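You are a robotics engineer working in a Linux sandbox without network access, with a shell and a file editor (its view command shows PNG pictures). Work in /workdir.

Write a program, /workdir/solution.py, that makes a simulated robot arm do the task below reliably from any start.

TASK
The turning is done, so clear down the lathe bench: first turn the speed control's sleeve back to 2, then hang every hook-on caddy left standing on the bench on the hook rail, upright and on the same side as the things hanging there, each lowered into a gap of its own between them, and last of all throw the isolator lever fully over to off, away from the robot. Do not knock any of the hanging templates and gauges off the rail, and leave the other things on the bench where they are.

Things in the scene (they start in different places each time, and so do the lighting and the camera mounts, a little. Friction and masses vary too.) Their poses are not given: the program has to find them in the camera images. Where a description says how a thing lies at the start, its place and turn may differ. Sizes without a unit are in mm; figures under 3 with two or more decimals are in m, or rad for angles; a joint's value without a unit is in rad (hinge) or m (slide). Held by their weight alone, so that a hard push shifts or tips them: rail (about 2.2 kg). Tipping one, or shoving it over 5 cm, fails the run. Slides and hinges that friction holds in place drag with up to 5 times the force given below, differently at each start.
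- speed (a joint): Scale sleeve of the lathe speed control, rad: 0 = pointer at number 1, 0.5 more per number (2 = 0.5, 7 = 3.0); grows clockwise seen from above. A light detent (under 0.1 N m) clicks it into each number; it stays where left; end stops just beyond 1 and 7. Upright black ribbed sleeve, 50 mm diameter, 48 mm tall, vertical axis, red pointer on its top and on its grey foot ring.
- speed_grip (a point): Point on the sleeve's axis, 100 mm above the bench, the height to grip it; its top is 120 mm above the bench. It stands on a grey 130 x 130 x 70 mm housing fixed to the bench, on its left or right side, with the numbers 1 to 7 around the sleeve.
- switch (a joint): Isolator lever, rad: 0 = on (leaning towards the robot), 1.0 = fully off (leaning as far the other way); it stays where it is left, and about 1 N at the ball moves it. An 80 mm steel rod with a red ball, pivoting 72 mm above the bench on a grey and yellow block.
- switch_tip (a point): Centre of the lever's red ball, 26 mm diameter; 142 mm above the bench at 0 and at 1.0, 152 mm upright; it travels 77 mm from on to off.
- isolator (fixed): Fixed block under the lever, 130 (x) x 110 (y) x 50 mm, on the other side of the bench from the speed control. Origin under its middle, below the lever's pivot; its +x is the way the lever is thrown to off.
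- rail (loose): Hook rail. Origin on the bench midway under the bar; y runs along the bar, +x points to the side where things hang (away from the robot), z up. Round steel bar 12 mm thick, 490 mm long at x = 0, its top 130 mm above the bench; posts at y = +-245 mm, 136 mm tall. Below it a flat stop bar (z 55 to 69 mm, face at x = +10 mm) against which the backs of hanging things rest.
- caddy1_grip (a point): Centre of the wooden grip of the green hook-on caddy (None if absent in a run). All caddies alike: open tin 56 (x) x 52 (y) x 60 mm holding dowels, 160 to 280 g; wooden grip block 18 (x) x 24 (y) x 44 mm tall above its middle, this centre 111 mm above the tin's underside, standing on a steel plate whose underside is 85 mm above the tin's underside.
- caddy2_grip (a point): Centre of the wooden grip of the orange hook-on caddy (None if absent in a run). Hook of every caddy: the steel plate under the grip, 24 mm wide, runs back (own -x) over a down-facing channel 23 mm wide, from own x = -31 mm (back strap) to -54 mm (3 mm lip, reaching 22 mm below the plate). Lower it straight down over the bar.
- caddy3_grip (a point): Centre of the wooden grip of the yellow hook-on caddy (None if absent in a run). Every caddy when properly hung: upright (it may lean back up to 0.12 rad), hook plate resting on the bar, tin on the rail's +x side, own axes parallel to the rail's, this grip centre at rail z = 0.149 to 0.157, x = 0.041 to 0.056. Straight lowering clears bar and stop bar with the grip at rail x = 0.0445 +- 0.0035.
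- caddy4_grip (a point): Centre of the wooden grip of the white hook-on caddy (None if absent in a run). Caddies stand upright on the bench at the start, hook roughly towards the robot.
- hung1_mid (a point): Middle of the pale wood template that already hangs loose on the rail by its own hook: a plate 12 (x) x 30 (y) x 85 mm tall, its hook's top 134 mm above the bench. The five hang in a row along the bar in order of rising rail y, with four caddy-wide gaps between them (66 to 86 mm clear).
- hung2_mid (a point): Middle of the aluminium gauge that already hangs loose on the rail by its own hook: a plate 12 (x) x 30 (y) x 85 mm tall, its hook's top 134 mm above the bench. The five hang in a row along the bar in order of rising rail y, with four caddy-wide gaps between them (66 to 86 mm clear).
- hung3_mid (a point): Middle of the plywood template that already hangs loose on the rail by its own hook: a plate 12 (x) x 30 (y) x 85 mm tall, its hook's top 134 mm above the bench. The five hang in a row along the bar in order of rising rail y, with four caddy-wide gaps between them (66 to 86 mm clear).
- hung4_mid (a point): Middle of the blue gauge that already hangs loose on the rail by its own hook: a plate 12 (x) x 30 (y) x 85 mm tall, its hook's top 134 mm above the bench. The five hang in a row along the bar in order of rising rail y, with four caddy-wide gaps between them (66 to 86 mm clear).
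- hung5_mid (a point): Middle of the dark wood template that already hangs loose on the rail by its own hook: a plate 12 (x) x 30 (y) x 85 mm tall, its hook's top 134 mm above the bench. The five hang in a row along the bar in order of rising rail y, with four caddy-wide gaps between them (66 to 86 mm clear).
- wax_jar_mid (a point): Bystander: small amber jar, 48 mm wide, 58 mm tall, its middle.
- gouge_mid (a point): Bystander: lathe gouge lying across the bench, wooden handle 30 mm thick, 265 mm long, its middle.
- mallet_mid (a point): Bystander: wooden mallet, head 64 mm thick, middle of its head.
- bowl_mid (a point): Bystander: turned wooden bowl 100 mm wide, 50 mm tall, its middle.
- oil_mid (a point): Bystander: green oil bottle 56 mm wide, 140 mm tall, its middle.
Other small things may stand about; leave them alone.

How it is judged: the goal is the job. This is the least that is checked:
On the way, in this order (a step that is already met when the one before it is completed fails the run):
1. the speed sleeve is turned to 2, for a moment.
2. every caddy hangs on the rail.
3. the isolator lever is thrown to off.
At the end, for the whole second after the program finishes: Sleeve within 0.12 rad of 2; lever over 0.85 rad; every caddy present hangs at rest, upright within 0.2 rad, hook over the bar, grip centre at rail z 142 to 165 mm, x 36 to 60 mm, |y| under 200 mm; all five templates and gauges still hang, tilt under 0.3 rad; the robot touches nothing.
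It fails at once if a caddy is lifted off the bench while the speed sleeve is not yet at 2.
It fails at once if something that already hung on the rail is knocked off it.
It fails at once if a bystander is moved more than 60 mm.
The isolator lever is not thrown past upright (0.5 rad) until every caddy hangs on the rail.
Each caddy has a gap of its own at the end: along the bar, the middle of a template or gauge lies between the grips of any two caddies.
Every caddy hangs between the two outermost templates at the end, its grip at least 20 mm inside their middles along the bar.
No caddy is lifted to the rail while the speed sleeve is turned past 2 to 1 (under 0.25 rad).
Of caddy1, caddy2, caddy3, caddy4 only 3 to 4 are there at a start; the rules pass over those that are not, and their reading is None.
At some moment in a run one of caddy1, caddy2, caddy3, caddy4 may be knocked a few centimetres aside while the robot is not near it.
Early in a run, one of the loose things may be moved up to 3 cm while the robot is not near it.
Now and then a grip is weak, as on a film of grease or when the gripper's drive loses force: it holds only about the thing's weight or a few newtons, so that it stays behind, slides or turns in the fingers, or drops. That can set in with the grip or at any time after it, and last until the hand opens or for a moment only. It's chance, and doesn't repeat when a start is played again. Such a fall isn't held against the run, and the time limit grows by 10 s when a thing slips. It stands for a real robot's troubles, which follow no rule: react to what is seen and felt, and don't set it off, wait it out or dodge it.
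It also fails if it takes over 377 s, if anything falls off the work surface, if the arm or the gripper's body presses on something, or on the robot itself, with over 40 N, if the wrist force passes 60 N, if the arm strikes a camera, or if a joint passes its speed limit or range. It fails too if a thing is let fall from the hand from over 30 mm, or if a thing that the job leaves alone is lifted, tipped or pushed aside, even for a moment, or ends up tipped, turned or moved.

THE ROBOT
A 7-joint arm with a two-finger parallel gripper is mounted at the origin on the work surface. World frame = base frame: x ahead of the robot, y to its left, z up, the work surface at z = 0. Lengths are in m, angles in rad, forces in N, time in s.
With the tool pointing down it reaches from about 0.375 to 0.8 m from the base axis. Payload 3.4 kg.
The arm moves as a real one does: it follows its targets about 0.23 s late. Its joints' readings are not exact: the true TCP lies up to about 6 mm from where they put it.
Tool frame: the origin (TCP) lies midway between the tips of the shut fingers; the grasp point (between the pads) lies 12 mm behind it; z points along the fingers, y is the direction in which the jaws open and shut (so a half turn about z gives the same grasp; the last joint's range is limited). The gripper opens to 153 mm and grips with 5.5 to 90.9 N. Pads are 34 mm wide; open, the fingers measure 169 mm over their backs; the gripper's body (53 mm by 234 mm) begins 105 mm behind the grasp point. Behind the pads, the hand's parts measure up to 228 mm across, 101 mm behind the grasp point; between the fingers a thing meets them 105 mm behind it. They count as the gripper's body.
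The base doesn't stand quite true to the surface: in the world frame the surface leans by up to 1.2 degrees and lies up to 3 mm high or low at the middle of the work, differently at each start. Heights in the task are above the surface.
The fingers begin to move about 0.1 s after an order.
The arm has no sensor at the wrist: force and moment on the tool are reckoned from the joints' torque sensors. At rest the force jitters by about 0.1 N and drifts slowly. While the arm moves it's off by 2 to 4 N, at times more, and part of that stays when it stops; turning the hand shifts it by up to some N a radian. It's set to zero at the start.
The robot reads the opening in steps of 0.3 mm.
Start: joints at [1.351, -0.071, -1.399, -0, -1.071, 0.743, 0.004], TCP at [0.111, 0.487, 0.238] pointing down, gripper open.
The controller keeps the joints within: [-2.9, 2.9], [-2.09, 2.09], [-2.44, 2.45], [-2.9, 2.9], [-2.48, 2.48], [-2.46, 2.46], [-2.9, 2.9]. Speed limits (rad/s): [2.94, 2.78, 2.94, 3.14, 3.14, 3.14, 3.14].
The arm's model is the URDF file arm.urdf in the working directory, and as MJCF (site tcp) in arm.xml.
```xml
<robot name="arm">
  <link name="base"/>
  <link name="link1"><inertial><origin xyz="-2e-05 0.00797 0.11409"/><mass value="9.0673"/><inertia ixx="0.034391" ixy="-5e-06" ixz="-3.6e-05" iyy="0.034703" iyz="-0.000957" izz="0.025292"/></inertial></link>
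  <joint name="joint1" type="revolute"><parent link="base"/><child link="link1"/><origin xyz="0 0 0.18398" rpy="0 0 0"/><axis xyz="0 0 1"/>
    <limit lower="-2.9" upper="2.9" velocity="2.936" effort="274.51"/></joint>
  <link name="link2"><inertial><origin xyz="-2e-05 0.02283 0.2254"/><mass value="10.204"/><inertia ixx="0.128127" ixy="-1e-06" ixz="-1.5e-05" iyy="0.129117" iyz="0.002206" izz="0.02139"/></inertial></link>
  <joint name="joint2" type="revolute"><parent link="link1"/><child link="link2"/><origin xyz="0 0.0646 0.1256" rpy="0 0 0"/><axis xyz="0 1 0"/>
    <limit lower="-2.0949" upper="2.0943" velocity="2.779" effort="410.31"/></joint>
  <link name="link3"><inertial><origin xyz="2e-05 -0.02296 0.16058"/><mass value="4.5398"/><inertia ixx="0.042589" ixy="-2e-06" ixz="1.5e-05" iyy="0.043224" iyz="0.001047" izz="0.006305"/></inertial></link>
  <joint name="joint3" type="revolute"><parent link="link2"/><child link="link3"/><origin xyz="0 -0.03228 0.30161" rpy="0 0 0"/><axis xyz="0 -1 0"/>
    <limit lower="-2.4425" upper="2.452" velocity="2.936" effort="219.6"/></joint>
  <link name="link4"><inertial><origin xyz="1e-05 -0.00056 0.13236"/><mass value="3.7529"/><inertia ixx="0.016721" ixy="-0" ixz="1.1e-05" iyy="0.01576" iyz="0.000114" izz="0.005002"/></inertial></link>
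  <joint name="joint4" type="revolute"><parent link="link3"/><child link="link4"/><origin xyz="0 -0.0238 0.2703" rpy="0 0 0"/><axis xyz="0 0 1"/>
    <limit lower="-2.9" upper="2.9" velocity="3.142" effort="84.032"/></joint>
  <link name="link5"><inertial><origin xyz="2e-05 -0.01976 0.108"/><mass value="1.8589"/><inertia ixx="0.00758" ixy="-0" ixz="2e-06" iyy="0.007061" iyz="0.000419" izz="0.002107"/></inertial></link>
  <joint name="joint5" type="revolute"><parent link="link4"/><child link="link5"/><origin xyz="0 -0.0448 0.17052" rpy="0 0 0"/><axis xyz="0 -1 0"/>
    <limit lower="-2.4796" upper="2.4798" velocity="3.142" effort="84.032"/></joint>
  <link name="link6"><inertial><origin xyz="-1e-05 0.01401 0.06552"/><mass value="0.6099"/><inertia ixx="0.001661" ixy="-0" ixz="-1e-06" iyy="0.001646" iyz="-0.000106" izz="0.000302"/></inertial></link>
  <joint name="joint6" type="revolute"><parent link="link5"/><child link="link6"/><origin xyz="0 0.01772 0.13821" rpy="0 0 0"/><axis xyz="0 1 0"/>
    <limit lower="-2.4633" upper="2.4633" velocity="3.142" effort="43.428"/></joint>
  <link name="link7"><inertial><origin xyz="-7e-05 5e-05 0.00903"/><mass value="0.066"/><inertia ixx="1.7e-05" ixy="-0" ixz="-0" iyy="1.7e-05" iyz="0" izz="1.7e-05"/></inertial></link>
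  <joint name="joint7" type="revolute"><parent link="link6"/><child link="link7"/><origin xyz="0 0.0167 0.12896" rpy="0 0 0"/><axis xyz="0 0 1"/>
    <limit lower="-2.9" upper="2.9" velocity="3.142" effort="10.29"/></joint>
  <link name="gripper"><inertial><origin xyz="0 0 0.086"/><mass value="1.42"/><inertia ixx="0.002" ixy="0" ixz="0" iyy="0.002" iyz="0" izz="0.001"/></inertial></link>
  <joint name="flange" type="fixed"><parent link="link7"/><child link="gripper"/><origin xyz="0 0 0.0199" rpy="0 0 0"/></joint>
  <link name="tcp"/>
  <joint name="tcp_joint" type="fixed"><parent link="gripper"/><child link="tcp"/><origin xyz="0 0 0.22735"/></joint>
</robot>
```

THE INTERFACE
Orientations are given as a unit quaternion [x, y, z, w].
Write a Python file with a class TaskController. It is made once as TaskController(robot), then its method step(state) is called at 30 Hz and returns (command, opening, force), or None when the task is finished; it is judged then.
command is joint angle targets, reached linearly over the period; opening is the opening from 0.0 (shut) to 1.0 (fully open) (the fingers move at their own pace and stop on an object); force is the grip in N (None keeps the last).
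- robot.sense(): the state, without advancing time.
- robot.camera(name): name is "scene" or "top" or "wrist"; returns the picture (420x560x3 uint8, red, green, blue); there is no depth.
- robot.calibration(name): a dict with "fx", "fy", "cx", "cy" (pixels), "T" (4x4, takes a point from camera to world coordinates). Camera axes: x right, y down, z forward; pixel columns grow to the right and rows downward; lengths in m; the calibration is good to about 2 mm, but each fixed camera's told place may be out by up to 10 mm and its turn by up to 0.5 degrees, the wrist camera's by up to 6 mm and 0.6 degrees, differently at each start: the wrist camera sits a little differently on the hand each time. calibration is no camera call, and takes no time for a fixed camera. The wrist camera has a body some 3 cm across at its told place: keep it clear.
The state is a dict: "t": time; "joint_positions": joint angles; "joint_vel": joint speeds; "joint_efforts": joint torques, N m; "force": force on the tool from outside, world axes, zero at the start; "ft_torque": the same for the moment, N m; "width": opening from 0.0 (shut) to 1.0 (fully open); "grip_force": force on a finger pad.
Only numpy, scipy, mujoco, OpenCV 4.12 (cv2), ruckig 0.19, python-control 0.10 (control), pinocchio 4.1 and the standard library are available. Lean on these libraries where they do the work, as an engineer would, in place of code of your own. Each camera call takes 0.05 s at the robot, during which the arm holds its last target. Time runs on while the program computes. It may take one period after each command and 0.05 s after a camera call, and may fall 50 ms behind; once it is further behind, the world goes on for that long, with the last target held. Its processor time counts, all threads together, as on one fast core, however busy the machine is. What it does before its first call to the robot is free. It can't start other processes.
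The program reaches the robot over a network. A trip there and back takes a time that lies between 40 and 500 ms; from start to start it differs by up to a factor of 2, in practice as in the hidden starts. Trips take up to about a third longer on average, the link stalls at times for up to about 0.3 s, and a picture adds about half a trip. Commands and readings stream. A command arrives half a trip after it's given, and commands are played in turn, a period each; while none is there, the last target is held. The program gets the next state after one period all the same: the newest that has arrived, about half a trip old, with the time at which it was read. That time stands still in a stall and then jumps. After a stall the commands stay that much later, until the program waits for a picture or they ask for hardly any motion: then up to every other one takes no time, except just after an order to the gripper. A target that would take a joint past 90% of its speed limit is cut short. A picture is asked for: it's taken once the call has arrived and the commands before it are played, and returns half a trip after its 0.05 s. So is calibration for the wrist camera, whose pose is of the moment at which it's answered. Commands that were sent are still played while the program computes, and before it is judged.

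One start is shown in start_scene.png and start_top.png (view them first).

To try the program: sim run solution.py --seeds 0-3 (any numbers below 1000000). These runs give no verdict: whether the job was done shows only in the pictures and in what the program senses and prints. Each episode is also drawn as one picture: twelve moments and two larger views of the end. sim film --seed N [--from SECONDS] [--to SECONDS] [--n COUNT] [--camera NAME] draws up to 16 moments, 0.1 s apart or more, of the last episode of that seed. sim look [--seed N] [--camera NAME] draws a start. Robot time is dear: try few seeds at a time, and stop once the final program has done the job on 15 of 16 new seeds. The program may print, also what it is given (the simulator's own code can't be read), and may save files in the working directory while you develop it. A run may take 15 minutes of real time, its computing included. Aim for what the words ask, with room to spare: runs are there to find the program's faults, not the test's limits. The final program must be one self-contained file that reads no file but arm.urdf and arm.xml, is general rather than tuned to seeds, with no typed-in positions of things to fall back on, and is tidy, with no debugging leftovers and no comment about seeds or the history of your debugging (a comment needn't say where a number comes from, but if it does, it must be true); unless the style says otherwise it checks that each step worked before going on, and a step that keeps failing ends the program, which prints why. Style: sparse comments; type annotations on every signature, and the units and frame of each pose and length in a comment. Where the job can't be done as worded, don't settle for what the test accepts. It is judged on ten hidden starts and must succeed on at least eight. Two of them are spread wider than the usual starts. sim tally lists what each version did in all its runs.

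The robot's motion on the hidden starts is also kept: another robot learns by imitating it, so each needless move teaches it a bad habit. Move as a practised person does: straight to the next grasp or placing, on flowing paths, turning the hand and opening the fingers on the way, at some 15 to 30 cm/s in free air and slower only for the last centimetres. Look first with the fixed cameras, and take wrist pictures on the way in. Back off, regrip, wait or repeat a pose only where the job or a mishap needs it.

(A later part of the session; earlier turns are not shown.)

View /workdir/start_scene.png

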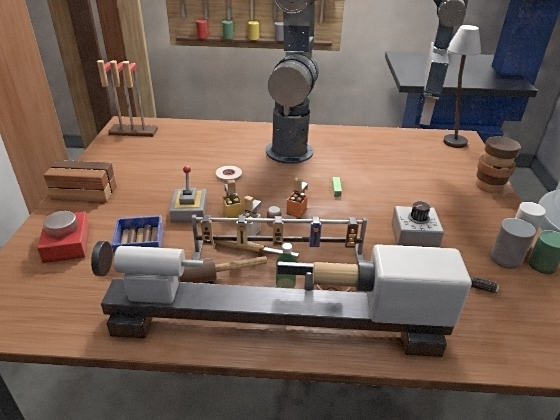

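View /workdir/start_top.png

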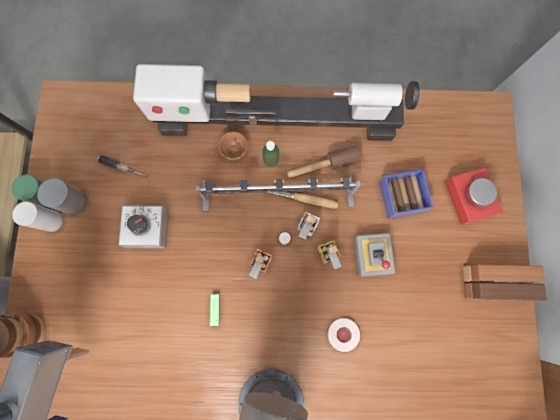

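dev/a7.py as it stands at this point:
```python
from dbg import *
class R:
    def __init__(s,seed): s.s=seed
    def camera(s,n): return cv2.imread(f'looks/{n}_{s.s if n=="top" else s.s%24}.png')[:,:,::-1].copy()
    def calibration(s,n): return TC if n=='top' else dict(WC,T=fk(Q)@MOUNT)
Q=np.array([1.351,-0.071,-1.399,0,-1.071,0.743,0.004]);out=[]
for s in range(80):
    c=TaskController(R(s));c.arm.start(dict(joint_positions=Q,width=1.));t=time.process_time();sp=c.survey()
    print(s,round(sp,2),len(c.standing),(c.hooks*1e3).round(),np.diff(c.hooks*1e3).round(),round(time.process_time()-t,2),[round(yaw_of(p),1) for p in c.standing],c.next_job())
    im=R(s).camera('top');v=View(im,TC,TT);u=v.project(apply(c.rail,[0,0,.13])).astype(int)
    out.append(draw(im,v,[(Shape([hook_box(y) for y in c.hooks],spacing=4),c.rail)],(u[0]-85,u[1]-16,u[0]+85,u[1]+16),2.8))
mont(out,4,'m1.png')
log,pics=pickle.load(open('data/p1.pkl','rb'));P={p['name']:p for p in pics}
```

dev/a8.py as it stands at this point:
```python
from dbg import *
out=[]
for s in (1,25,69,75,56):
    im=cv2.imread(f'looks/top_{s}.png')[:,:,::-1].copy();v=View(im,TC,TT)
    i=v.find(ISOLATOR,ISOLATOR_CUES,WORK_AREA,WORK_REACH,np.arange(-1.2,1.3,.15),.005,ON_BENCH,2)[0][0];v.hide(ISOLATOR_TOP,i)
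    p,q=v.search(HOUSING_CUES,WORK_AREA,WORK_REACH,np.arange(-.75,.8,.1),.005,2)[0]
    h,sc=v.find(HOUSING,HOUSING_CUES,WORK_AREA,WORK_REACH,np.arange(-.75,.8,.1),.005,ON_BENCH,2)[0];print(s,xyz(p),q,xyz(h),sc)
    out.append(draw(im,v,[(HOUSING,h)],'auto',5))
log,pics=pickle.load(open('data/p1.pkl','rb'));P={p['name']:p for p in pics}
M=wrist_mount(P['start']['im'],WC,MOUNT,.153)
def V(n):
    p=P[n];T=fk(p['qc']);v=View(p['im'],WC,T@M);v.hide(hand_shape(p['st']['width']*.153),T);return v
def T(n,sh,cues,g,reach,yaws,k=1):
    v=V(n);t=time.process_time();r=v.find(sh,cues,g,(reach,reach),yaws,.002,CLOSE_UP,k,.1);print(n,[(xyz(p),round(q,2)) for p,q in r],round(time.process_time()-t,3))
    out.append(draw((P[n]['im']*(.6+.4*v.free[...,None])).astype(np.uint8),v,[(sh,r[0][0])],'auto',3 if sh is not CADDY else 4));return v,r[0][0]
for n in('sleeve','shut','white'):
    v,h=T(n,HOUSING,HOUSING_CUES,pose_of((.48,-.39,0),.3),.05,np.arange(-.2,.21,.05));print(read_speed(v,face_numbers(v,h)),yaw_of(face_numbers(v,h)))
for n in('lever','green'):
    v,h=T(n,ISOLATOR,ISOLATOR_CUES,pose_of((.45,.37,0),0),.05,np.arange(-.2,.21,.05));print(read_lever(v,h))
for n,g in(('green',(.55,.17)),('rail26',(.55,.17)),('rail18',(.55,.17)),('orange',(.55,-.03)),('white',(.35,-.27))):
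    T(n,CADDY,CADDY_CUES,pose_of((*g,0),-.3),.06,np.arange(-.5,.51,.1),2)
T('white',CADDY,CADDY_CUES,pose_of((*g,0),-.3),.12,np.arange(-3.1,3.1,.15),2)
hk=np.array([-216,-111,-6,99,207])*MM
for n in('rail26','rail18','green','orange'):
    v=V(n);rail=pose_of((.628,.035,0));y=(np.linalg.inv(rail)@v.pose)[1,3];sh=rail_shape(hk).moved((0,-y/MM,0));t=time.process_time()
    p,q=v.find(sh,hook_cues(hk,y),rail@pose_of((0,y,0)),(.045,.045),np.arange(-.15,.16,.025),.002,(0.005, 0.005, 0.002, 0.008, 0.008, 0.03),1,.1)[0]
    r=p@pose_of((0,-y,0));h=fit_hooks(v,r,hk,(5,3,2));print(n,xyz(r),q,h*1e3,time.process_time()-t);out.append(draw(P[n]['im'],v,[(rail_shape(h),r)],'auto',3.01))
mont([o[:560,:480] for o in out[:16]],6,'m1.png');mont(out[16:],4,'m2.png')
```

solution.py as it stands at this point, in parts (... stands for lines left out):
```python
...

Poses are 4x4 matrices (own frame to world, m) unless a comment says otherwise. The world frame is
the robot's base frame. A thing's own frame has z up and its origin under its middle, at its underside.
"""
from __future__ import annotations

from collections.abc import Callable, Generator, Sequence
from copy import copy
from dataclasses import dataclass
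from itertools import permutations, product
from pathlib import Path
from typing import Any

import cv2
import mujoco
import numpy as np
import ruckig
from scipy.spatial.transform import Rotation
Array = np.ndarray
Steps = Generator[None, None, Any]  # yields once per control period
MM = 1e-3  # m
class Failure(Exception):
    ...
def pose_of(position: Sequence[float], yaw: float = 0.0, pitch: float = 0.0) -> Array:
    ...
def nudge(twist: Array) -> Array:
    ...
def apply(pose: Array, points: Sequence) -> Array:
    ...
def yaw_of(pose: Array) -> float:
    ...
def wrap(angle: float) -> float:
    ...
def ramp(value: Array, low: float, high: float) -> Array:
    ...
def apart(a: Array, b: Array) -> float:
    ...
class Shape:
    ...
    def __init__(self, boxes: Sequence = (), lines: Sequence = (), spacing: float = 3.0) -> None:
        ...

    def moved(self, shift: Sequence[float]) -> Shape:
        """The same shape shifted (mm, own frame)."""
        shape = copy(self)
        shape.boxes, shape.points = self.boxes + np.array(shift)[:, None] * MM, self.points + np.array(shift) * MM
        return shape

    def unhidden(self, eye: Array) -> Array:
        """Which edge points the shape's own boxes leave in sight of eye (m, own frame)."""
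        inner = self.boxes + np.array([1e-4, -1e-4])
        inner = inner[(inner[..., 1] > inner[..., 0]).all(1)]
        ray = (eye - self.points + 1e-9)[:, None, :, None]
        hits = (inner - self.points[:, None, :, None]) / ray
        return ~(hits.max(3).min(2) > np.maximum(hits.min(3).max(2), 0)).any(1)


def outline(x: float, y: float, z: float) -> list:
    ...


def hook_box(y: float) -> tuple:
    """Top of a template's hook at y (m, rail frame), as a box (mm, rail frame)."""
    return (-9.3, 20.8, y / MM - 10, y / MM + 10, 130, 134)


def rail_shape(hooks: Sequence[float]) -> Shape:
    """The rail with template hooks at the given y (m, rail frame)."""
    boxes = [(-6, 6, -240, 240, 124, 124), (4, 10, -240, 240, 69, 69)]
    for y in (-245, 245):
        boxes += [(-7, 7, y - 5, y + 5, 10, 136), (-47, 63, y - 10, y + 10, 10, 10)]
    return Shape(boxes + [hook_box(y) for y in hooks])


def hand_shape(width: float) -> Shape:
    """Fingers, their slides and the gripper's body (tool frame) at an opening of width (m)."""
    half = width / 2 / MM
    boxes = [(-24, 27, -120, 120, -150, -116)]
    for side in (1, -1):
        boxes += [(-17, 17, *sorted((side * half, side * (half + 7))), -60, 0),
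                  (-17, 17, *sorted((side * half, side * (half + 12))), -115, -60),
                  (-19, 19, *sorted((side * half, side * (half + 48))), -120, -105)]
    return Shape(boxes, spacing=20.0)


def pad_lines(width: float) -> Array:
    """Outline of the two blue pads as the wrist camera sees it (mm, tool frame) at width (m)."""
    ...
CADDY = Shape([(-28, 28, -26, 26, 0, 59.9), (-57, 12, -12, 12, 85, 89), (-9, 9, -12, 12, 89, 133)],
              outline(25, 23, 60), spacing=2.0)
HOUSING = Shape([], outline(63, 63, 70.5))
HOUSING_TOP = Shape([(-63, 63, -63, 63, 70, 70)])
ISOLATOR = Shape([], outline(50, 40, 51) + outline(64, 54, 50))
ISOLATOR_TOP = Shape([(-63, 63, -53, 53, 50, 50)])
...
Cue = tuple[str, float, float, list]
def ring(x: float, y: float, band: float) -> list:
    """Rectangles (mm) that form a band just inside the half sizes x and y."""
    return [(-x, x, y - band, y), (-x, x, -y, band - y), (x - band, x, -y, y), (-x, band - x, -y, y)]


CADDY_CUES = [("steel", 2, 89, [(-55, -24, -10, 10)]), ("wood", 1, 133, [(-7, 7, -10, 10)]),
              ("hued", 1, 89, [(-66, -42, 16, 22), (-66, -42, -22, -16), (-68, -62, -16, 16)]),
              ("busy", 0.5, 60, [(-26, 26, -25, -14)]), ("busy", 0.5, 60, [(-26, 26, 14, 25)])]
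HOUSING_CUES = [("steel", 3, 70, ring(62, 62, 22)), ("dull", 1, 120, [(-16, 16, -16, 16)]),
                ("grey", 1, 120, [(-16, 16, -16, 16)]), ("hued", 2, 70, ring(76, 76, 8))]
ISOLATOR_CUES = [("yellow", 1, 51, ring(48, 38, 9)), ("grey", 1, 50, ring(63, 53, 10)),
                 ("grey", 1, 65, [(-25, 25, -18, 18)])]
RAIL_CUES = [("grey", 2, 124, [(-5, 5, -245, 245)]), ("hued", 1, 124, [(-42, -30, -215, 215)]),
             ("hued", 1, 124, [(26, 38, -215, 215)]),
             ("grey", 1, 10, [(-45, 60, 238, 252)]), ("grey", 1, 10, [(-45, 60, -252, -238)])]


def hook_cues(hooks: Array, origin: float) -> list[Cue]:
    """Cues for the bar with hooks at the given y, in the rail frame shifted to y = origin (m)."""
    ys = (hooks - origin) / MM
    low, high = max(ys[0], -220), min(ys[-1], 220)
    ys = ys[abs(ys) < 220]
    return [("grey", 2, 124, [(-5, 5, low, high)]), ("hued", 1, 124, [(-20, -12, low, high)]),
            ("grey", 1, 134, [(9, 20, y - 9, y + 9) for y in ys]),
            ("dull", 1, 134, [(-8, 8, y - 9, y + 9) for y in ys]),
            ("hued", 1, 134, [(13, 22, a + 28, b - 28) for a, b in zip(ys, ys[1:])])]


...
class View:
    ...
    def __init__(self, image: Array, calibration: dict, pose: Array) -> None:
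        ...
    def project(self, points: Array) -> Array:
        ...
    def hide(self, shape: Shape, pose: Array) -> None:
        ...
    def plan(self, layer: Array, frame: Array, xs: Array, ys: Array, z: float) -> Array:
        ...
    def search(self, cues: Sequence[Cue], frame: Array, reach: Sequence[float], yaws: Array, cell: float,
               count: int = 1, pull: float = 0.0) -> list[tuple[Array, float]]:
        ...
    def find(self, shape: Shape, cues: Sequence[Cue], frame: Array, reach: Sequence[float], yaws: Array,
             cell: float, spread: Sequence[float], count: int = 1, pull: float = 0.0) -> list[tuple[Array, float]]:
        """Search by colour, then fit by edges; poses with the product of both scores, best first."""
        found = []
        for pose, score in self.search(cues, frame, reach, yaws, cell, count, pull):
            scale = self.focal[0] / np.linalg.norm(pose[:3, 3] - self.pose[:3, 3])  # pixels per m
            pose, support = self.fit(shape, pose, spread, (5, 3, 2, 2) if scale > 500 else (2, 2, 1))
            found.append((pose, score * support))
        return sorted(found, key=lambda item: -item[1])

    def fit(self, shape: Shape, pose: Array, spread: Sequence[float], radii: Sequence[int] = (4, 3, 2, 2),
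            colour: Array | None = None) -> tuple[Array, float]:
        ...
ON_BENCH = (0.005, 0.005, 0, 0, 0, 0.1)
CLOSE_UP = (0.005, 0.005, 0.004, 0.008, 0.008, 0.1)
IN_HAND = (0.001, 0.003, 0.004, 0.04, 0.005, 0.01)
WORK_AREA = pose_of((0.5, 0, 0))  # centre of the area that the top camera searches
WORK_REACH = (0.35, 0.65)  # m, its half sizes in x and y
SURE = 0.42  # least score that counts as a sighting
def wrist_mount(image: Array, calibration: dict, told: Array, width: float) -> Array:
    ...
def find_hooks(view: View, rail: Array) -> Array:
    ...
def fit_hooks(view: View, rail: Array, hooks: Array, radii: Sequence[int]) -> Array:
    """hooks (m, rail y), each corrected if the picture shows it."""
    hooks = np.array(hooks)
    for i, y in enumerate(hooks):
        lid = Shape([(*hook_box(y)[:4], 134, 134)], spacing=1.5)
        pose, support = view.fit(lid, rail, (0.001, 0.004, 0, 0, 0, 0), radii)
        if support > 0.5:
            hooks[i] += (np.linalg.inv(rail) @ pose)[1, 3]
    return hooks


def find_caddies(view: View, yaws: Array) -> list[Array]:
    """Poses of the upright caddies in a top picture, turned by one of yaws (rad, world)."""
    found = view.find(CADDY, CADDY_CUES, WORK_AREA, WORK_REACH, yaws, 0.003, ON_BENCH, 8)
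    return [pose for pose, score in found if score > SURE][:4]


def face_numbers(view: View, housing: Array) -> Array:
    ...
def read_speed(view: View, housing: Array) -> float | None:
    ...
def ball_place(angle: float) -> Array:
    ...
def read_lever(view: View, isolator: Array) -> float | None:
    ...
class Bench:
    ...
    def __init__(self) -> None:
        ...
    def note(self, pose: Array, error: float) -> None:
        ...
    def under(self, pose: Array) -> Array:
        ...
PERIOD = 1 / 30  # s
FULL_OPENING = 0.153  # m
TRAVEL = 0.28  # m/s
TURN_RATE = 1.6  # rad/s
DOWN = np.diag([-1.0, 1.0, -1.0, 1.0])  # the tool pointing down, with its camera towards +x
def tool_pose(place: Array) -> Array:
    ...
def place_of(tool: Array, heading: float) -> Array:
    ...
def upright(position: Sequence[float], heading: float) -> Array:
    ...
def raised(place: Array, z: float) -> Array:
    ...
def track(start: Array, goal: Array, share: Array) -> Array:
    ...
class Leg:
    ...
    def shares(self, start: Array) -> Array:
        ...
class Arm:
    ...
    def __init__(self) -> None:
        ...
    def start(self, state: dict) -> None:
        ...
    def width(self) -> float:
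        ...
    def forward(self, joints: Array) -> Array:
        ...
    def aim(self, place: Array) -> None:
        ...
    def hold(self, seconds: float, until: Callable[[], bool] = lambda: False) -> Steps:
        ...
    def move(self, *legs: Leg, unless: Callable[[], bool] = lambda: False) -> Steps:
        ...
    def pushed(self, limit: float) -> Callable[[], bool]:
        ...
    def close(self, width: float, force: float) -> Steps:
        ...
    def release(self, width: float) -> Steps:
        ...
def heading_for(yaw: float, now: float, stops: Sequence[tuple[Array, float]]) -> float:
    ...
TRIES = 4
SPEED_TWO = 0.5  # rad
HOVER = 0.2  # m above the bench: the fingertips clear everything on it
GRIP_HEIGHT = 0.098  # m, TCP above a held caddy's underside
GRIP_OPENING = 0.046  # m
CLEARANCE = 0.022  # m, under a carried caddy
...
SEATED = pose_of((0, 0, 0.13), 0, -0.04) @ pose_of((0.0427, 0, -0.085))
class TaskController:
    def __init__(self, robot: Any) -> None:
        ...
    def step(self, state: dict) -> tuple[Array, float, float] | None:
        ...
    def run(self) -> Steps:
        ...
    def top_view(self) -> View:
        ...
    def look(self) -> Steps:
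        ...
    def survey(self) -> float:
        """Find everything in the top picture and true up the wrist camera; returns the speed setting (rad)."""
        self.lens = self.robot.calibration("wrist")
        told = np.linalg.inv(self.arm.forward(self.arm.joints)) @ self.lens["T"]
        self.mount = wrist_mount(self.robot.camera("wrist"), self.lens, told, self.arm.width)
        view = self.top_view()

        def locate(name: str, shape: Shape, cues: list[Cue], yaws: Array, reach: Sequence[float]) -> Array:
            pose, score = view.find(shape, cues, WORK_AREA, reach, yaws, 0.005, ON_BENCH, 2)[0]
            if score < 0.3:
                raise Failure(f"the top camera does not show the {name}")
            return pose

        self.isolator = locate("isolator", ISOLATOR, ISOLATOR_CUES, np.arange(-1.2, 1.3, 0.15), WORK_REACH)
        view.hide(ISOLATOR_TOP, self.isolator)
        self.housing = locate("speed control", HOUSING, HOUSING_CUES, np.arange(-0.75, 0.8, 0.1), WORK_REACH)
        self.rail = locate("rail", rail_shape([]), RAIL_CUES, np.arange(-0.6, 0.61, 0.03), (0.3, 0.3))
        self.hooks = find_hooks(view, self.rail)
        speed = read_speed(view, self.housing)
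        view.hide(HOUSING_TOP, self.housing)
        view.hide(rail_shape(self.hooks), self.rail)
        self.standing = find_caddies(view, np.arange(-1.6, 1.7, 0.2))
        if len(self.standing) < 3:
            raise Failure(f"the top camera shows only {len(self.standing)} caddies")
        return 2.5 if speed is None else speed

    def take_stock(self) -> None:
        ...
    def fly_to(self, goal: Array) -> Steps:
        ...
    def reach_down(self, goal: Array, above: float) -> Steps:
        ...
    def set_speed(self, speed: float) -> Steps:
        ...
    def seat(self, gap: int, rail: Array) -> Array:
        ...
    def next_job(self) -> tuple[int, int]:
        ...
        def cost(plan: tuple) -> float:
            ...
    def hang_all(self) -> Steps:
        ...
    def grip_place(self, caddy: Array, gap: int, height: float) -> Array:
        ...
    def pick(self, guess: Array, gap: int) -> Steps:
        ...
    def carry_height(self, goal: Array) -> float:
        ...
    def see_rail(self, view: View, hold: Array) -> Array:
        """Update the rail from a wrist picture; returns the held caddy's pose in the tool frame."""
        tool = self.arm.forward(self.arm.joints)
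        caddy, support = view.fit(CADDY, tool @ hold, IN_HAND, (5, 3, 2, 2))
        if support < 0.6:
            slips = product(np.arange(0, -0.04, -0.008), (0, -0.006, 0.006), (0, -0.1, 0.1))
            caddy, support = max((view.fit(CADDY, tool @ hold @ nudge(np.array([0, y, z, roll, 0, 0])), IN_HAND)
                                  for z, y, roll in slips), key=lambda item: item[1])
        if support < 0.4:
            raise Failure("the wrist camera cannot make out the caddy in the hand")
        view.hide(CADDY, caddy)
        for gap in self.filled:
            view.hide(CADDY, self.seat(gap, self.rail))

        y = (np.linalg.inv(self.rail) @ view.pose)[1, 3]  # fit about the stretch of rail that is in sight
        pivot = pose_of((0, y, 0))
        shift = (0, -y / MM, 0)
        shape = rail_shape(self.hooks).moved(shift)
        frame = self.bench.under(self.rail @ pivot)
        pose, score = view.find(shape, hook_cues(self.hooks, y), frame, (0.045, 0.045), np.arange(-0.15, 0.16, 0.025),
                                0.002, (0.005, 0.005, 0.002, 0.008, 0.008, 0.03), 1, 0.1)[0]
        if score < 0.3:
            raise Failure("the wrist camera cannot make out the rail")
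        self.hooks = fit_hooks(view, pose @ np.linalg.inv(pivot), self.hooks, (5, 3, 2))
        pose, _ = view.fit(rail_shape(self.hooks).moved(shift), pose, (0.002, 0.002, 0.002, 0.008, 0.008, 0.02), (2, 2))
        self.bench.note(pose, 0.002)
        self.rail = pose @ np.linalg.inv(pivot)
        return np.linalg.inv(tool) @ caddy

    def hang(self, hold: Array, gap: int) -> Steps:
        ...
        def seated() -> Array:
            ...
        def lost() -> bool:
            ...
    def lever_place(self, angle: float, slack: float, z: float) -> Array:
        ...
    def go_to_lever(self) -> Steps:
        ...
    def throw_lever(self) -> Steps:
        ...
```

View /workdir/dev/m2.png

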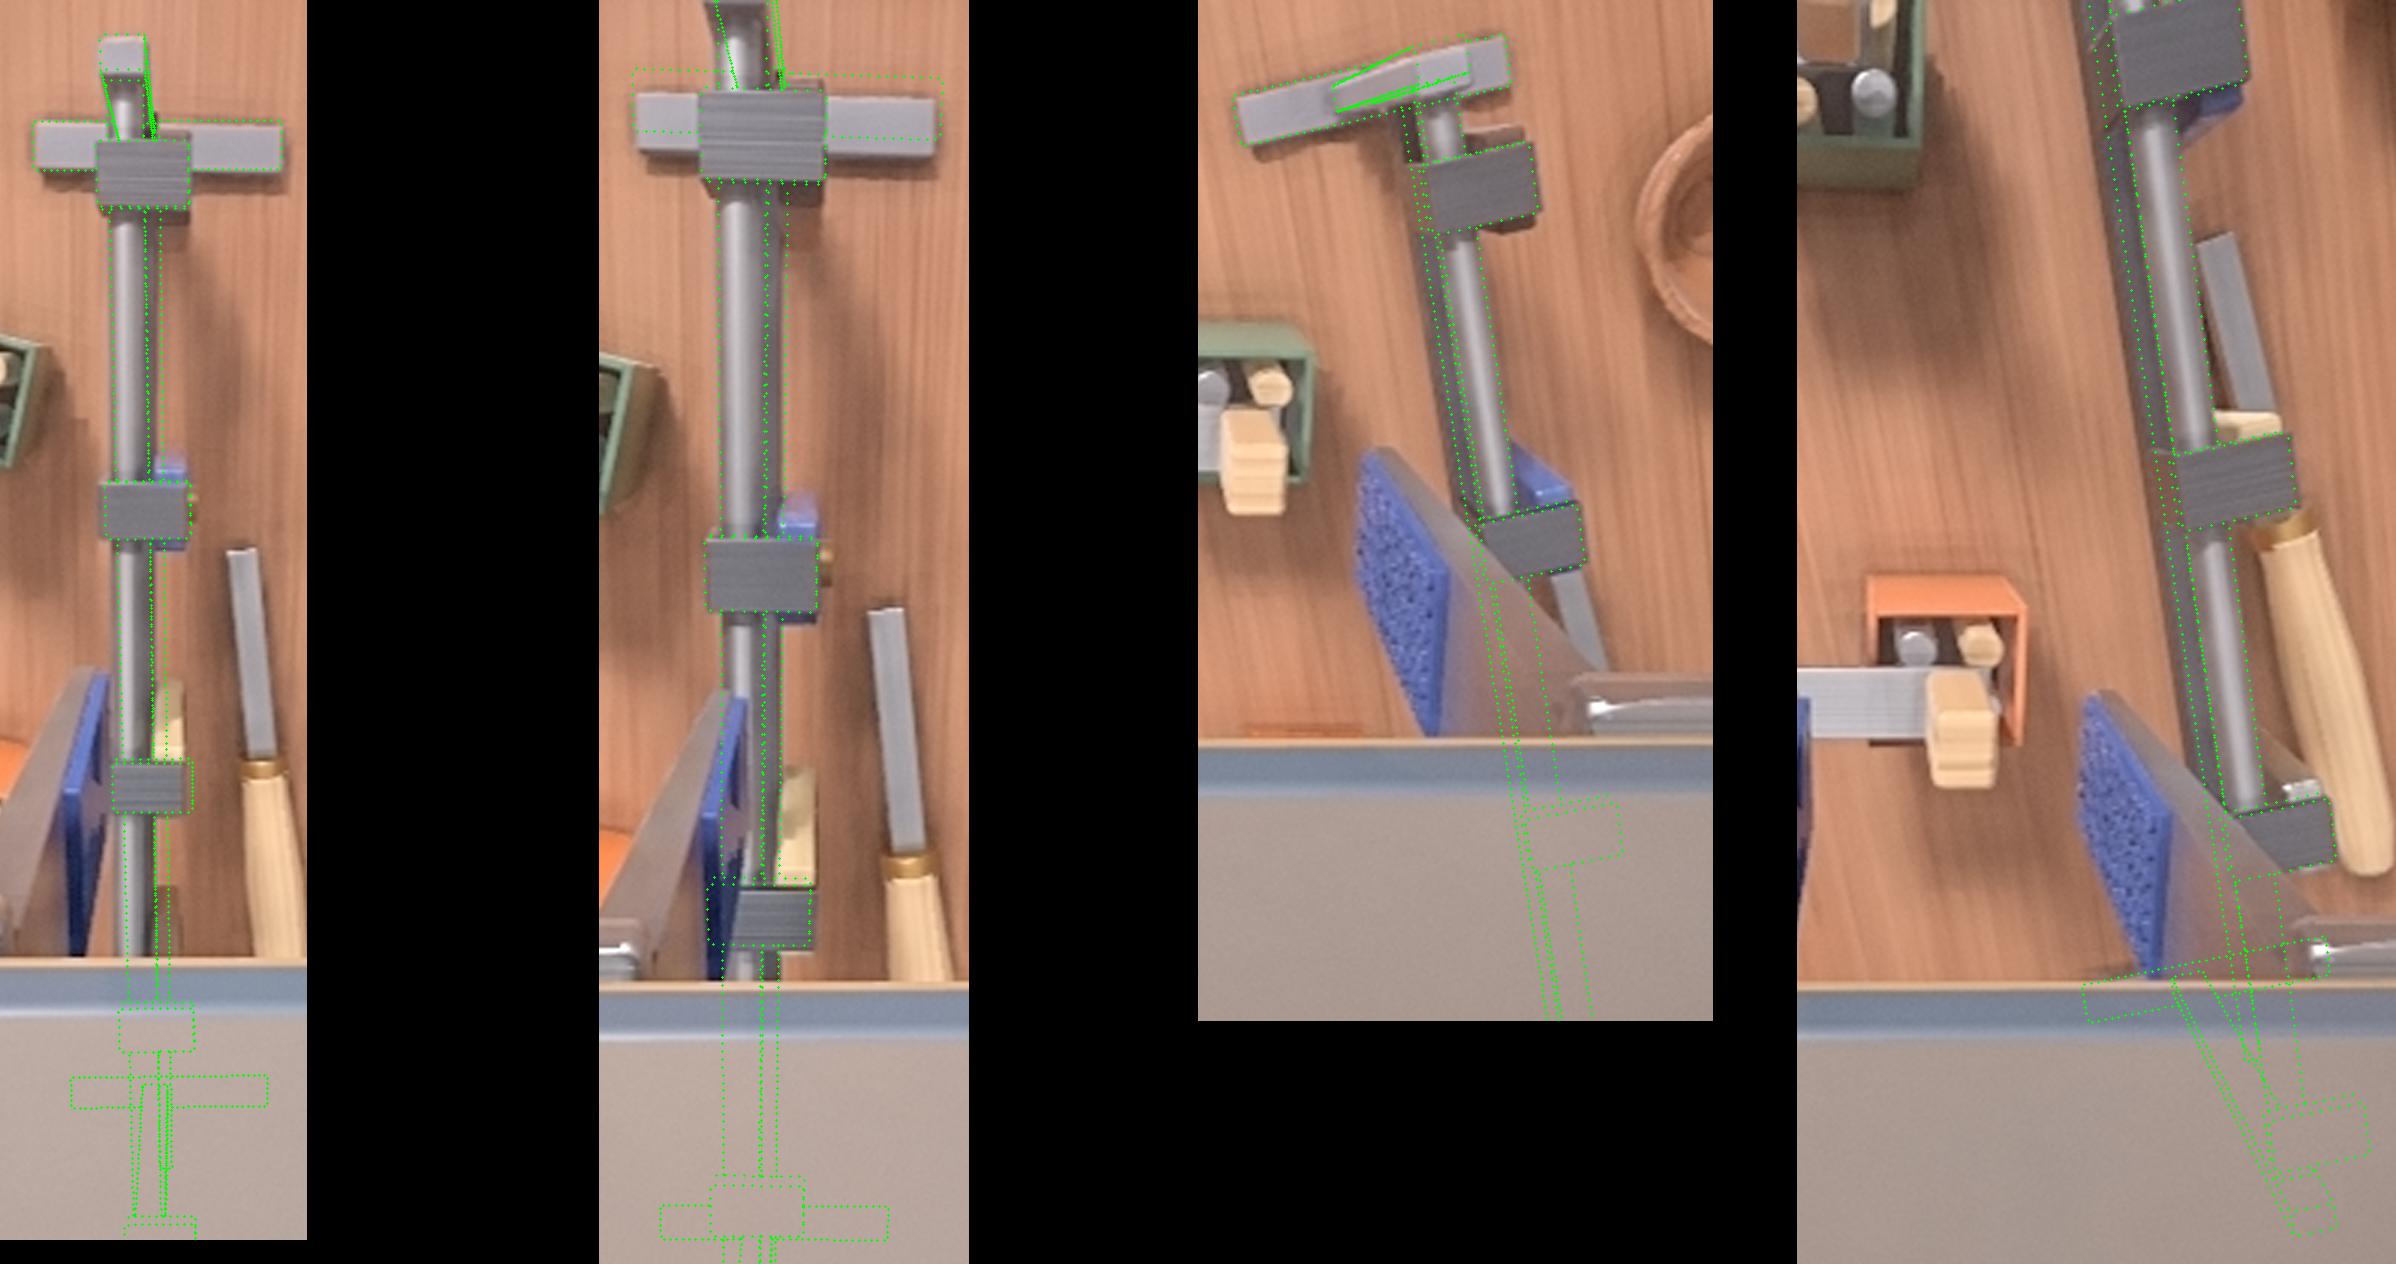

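```bash
cd /workdir/dev; python - <<'E'
s=open('../solution.py').read()
def rep(a,b,n=1):
    global s
    assert s.count(a)>=1,a
    s=s.replace(a,b)
rep('''    return (-9.3, 20.8, y / MM - 10, y / MM + 10, 130, 134)''','''    return (-9.3, 20.8, y / MM - 10, y / MM + 10, 134, 134)''')
rep("Shape([(*hook_box(y)[:4], 134, 134)], spacing=1.5)","Shape([hook_box(y)], spacing=1.5)")
a=s.index("def rail_shape");b=s.index("def hand_shape")
s=s[:a]+'''def rail_shape(hooks: Sequence[float]) -> Shape:
    """The rail's bar, post tops and feet, with template hooks at the given y (m, rail frame)."""
    boxes = [(-6, 6, -240, 240, 124, 124)] + [hook_box(y) for y in hooks]
    for y in (-245, 245):
        boxes += [(-7, 7, y - 5, y + 5, 136, 136), (-47, 63, y - 10, y + 10, 10, 10)]
    return Shape(boxes)


def rail_outline(hooks: Array) -> Shape:
    """The rail's outline from above its hanging side, with hooks at the given y (m, rail frame)."""
    ys = hooks / MM
    lines = [[(x, a + 22, z), (x, b - 22, z)] for a, b in zip(ys, ys[1:]) for x, z in ((-6, 124), (10, 55))]
    return Shape([hook_box(y) for y in hooks], lines, spacing=2.0)


'''+s[b:]
a=s.index("HOUSING_CUES");b=s.index("ISOLATOR_CUES")
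s=s[:a]+'''HOUSING_CUES = [("steel", 3, 70, ring(62, 62, 22)), ("hued", 2, 70, ring(76, 76, 8)),
                ("dull", 2, 120, [(-20, 20, -20, 20)]), ("dull", 2, 75, [(-24, 24, -24, 24)]),
                ("grey", 1, 120, [(-16, 16, -16, 16)]), ("white", 1, 70, ring(62, 62, 22))]
'''+s[b:]
a=s.index("    def moved");b=s.index("    def unhidden");s=s[:a]+s[b:]
rep("from copy import copy\n","")
a=s.index("def hook_cues");b=s.index("    return [(\"grey\", 2, 124, [(-5, 5, low")
s=s[:a]+'''def hook_cues(hooks: Array) -> list[Cue]:
    """Cues for the stretch of bar near y = 0, with hooks at the given y (m, rail frame)."""
    ys = hooks / MM
    low, high = max(ys[0], -220), min(ys[-1], 220)
    ys = ys[abs(ys) < 220]
'''+s[b:]
a=s.index("        y = (np.linalg.inv(self.rail) @ view.pose)");b=s.index("        return np.linalg.inv(tool) @ caddy")
s=s[:a]+'''        self.rail, self.hooks = refit_rail(view, self.bench.under(self.rail), self.hooks, self.bench)
'''+s[b:]
rep('''def find_caddies(''','''def refit_rail(view: View, rail: Array, hooks: Array, bench: Bench) -> tuple[Array, Array]:
    """The rail's pose and its hooks (m, rail y) from a wrist picture taken above the hanging side."""
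    y = (np.linalg.inv(rail) @ view.pose)[1, 3]  # m, the stretch of rail in sight is fitted about this y
    hooks = hooks - y
    pose, score = view.search(hook_cues(hooks), bench.under(rail @ pose_of((0, y, 0))), (0.045, 0.045),
                              np.arange(-0.15, 0.16, 0.025), 0.002, pull=0.1)[0]
    greyness = cv2.GaussianBlur(view.layers["grey"], (0, 0), 1.0)
    pose, _ = view.fit(rail_outline(hooks), pose, (0.005, 0.005, 0, 0, 0, 0.03), (7, 5, 3), greyness)
    hooks = fit_hooks(view, pose, hooks, (7, 5, 3, 2))
    pose, support = view.fit(rail_outline(hooks), pose, (0.002, 0.002, 0.002, 0.004, 0.008, 0.02), (3, 2, 2))
    print("RAIL", round(score, 2), round(support, 2))
    if score * support < 0.3:
        raise Failure("the wrist camera cannot make out the rail")
    return pose @ pose_of((0, -y, 0)), fit_hooks(view, pose, hooks, (2, 2)) + y


def find_caddies(''')
rep("(5, 3, 2, 2) if scale > 500 else (2, 2, 1)","(6, 4, 3, 2, 2) if scale > 500 else (3, 2, 1)")
open('../solution.py','w').write(s)
s=open('a8.py').read()
a=s.index("    v=V(n);rail=");b=s.index("mont([o[")
s=s[:a]+'''    if n[0]!='r': continue
    for dy in (0,.002):
        v=V(n);t=time.process_time();r,h=refit_rail(v,pose_of((.628+dy,.035+dy/2,0),dy*5),hk+dy*np.array([1,-1,1,-2,1]),Bench());print(n,xyz(r),xyz(r@pose_of((0,h[3],0))),h*1e3,time.process_time()-t);out.append(draw(P[n]['im'],v,[(rail_outline(h),r)],'auto',3.01))
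'''+s[b:]
open('a8.py','w').write(s)
E
python a8.py; python a7.py | awk '{printf "%s:%s:%s ",$1,$2,$3}'
```

View /workdir/dev/m2.png

```text
1 [ 505.   -380.      0.      0.35    0.      0.  ] 0.895164966583252 [ 508.179 -384.382   -0.       0.354    0.       0.   ] 0.8909243666227691
25 [ 440.   -375.      0.     -0.15    0.      0.  ] 0.9117513298988342 [ 437.092 -378.462   -0.      -0.133    0.       0.   ] 0.8473790001979848
69 [ 415.   -390.      0.     -0.35    0.      0.  ] 0.9128740429878235 [ 415.269 -393.694   -0.      -0.324    0.       0.   ] 0.9062183407899586
75 [365.   340.     0.     0.05   0.     0.  ] 0.9064906239509583 [365.89  339.113  -0.      0.029   0.     -0.   ] 0.7179277289778451
56 [370.   405.     0.     0.05   0.     0.  ] 0.8898053765296936 [369.86  406.336  -0.      0.023   0.     -0.   ] 0.6689909662714795
sleeve [(array([ 483.009, -413.93 ,    0.94 ,    0.288,   -0.013,   -0.004]), 0.85)] 0.059
2.4877859746986513 0.28843634705652066
shut [(array([ 481.471, -412.998,    2.174,    0.296,   -0.004,    0.001]), 0.77)] 0.057
2.49206948508544 0.29607088652847446
white [(array([ 479.244, -415.777,    3.228,    0.292,    0.002,   -0.01 ]), 0.58)] 0.057
2.504155280518005 0.29185411956202983
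lever [(array([459.816, 342.586,   1.539,  -0.127,   0.   ,   0.003]), 0.66)] 0.029
0.030000000000000193
green [(array([459.145, 343.247,  -2.527,  -0.136,   0.005,  -0.005]), 0.83)] 0.036
1.6653345369377348e-16
green [(array([563.09 , 152.136,  -2.389,  -0.243,   0.001,  -0.013]), 0.57), (array([608.605, 178.771,   6.962,  -0.126,   0.004,  -0.001]), 0.04)] 0.044
rail26 [(array([563.544, 154.607,  -0.486,  -0.25 ,   0.007,  -0.012]), 0.76), (array([607.523, 185.178,  -1.085,   0.11 ,   0.   ,   0.004]), 0.07)] 0.043
rail18 [(array([561.006, 155.39 ,  -3.223,  -0.252,   0.014,  -0.014]), 0.63), (array([607.719, 185.204,  -0.691,   0.207,  -0.   ,  -0.002]), 0.04)] 0.048
orange [(array([554.608, -50.294,  -2.087,  -0.219,   0.004,  -0.012]), 0.64), (array([495.042, -15.252,   0.171,   0.157,  -0.007,  -0.001]), 0.05)] 0.045
white [(array([ 348.295, -304.53 ,   -0.055,   -0.704,   -0.007,   -0.008]), 0.51), (array([ 395.431, -289.913,   -2.113,   -0.492,   -0.   ,   -0.   ]), 0.03)] 0.043
white [(array([ 348.295, -304.53 ,   -0.055,   -0.704,   -0.007,   -0.008]), 0.53), (array([ 329.071, -246.491,    1.258,    1.572,    0.   ,   -0.002]), 0.05)] 0.116
RAIL 0.9 0.82
rail26 [635.007  18.128   0.393  -0.009   0.016   0.   ] [635.882 116.949   0.405  -0.009   0.016   0.   ] [-216.     -111.       -6.6814   98.8241  207.991 ] 0.14051283599999964
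RAIL 0.9 0.82
rail26 [634.985  16.696   0.122  -0.009   0.015  -0.   ] [635.872 116.776   0.097  -0.009   0.015  -0.   ] [-214.     -113.       -5.4258  100.0843  209.4281] 0.13139773300000002
RAIL 0.88 0.83
rail18 [632.463  19.24    0.259  -0.01    0.021  -0.001] [633.425 118.263   0.204  -0.01    0.021  -0.001] [-216.     -111.       -3.4346   99.0283  207.0312] 0.13814457299999994
RAIL 0.87 0.82
rail18 [632.428  17.583   0.248  -0.01    0.021  -0.001] [633.412 118.259   0.189  -0.01    0.021  -0.001] [-214.     -113.       -1.7751  100.6806  208.6883] 0.1335082950000004
0:2.4:4 1:2.49:3 2:2.54:3 3:1.9:3 4:2.08:4 5:2.54:4 6:1.96:4 7:1.98:3 8:2.88:4 9:2.36:3 10:2.4:4 11:1.87:3 12:2.23:3 13:2.38:4 14:2.41:4 15:1.9:3 16:1.99:3 17:2.03:3 18:1.94:3 19:2.49:3 20:1.94:4 21:1.97:4 22:1.97:4 23:2.52:3 24:1.83:3 25:2.46:3 26:2.1:3 27:2.42:3 28:2.96:3 29:2.19:3 30:2.08:4 31:2.19:4 32:2.01:4 33:2.37:3 34:3.1:3 35:2.4:4 36:2.39:3 37:1.92:3 38:3.19:3 39:2.0:4 40:2.03:4 41:1.96:4 42:2.01:3 43:2.12:3 44:1.9:3 45:2.58:3 46:2.59:4 47:2.03:3 48:2.05:4 49:2.02:3 50:2.06:4 51:3.15:4 52:2.5:3 53:2.5:3 54:3.08:3 55:2.56:3 56:2.48:4 57:2.41:3 58:2.07:4 59:2.0:3 60:3.11:4 61:2.96:4 62:1.89:3 63:2.49:3 64:1.9:4 65:2.44:3 66:2.4:4 67:2.08:4 68:1.99:3 69:2.13:3 70:3.01:3 71:2.34:3 72:1.97:4 73:2.41:4 74:1.98:4 75:2.99:4 76:1.77:4 77:1.96:4 78:2.83:3 79:2.47:4
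```

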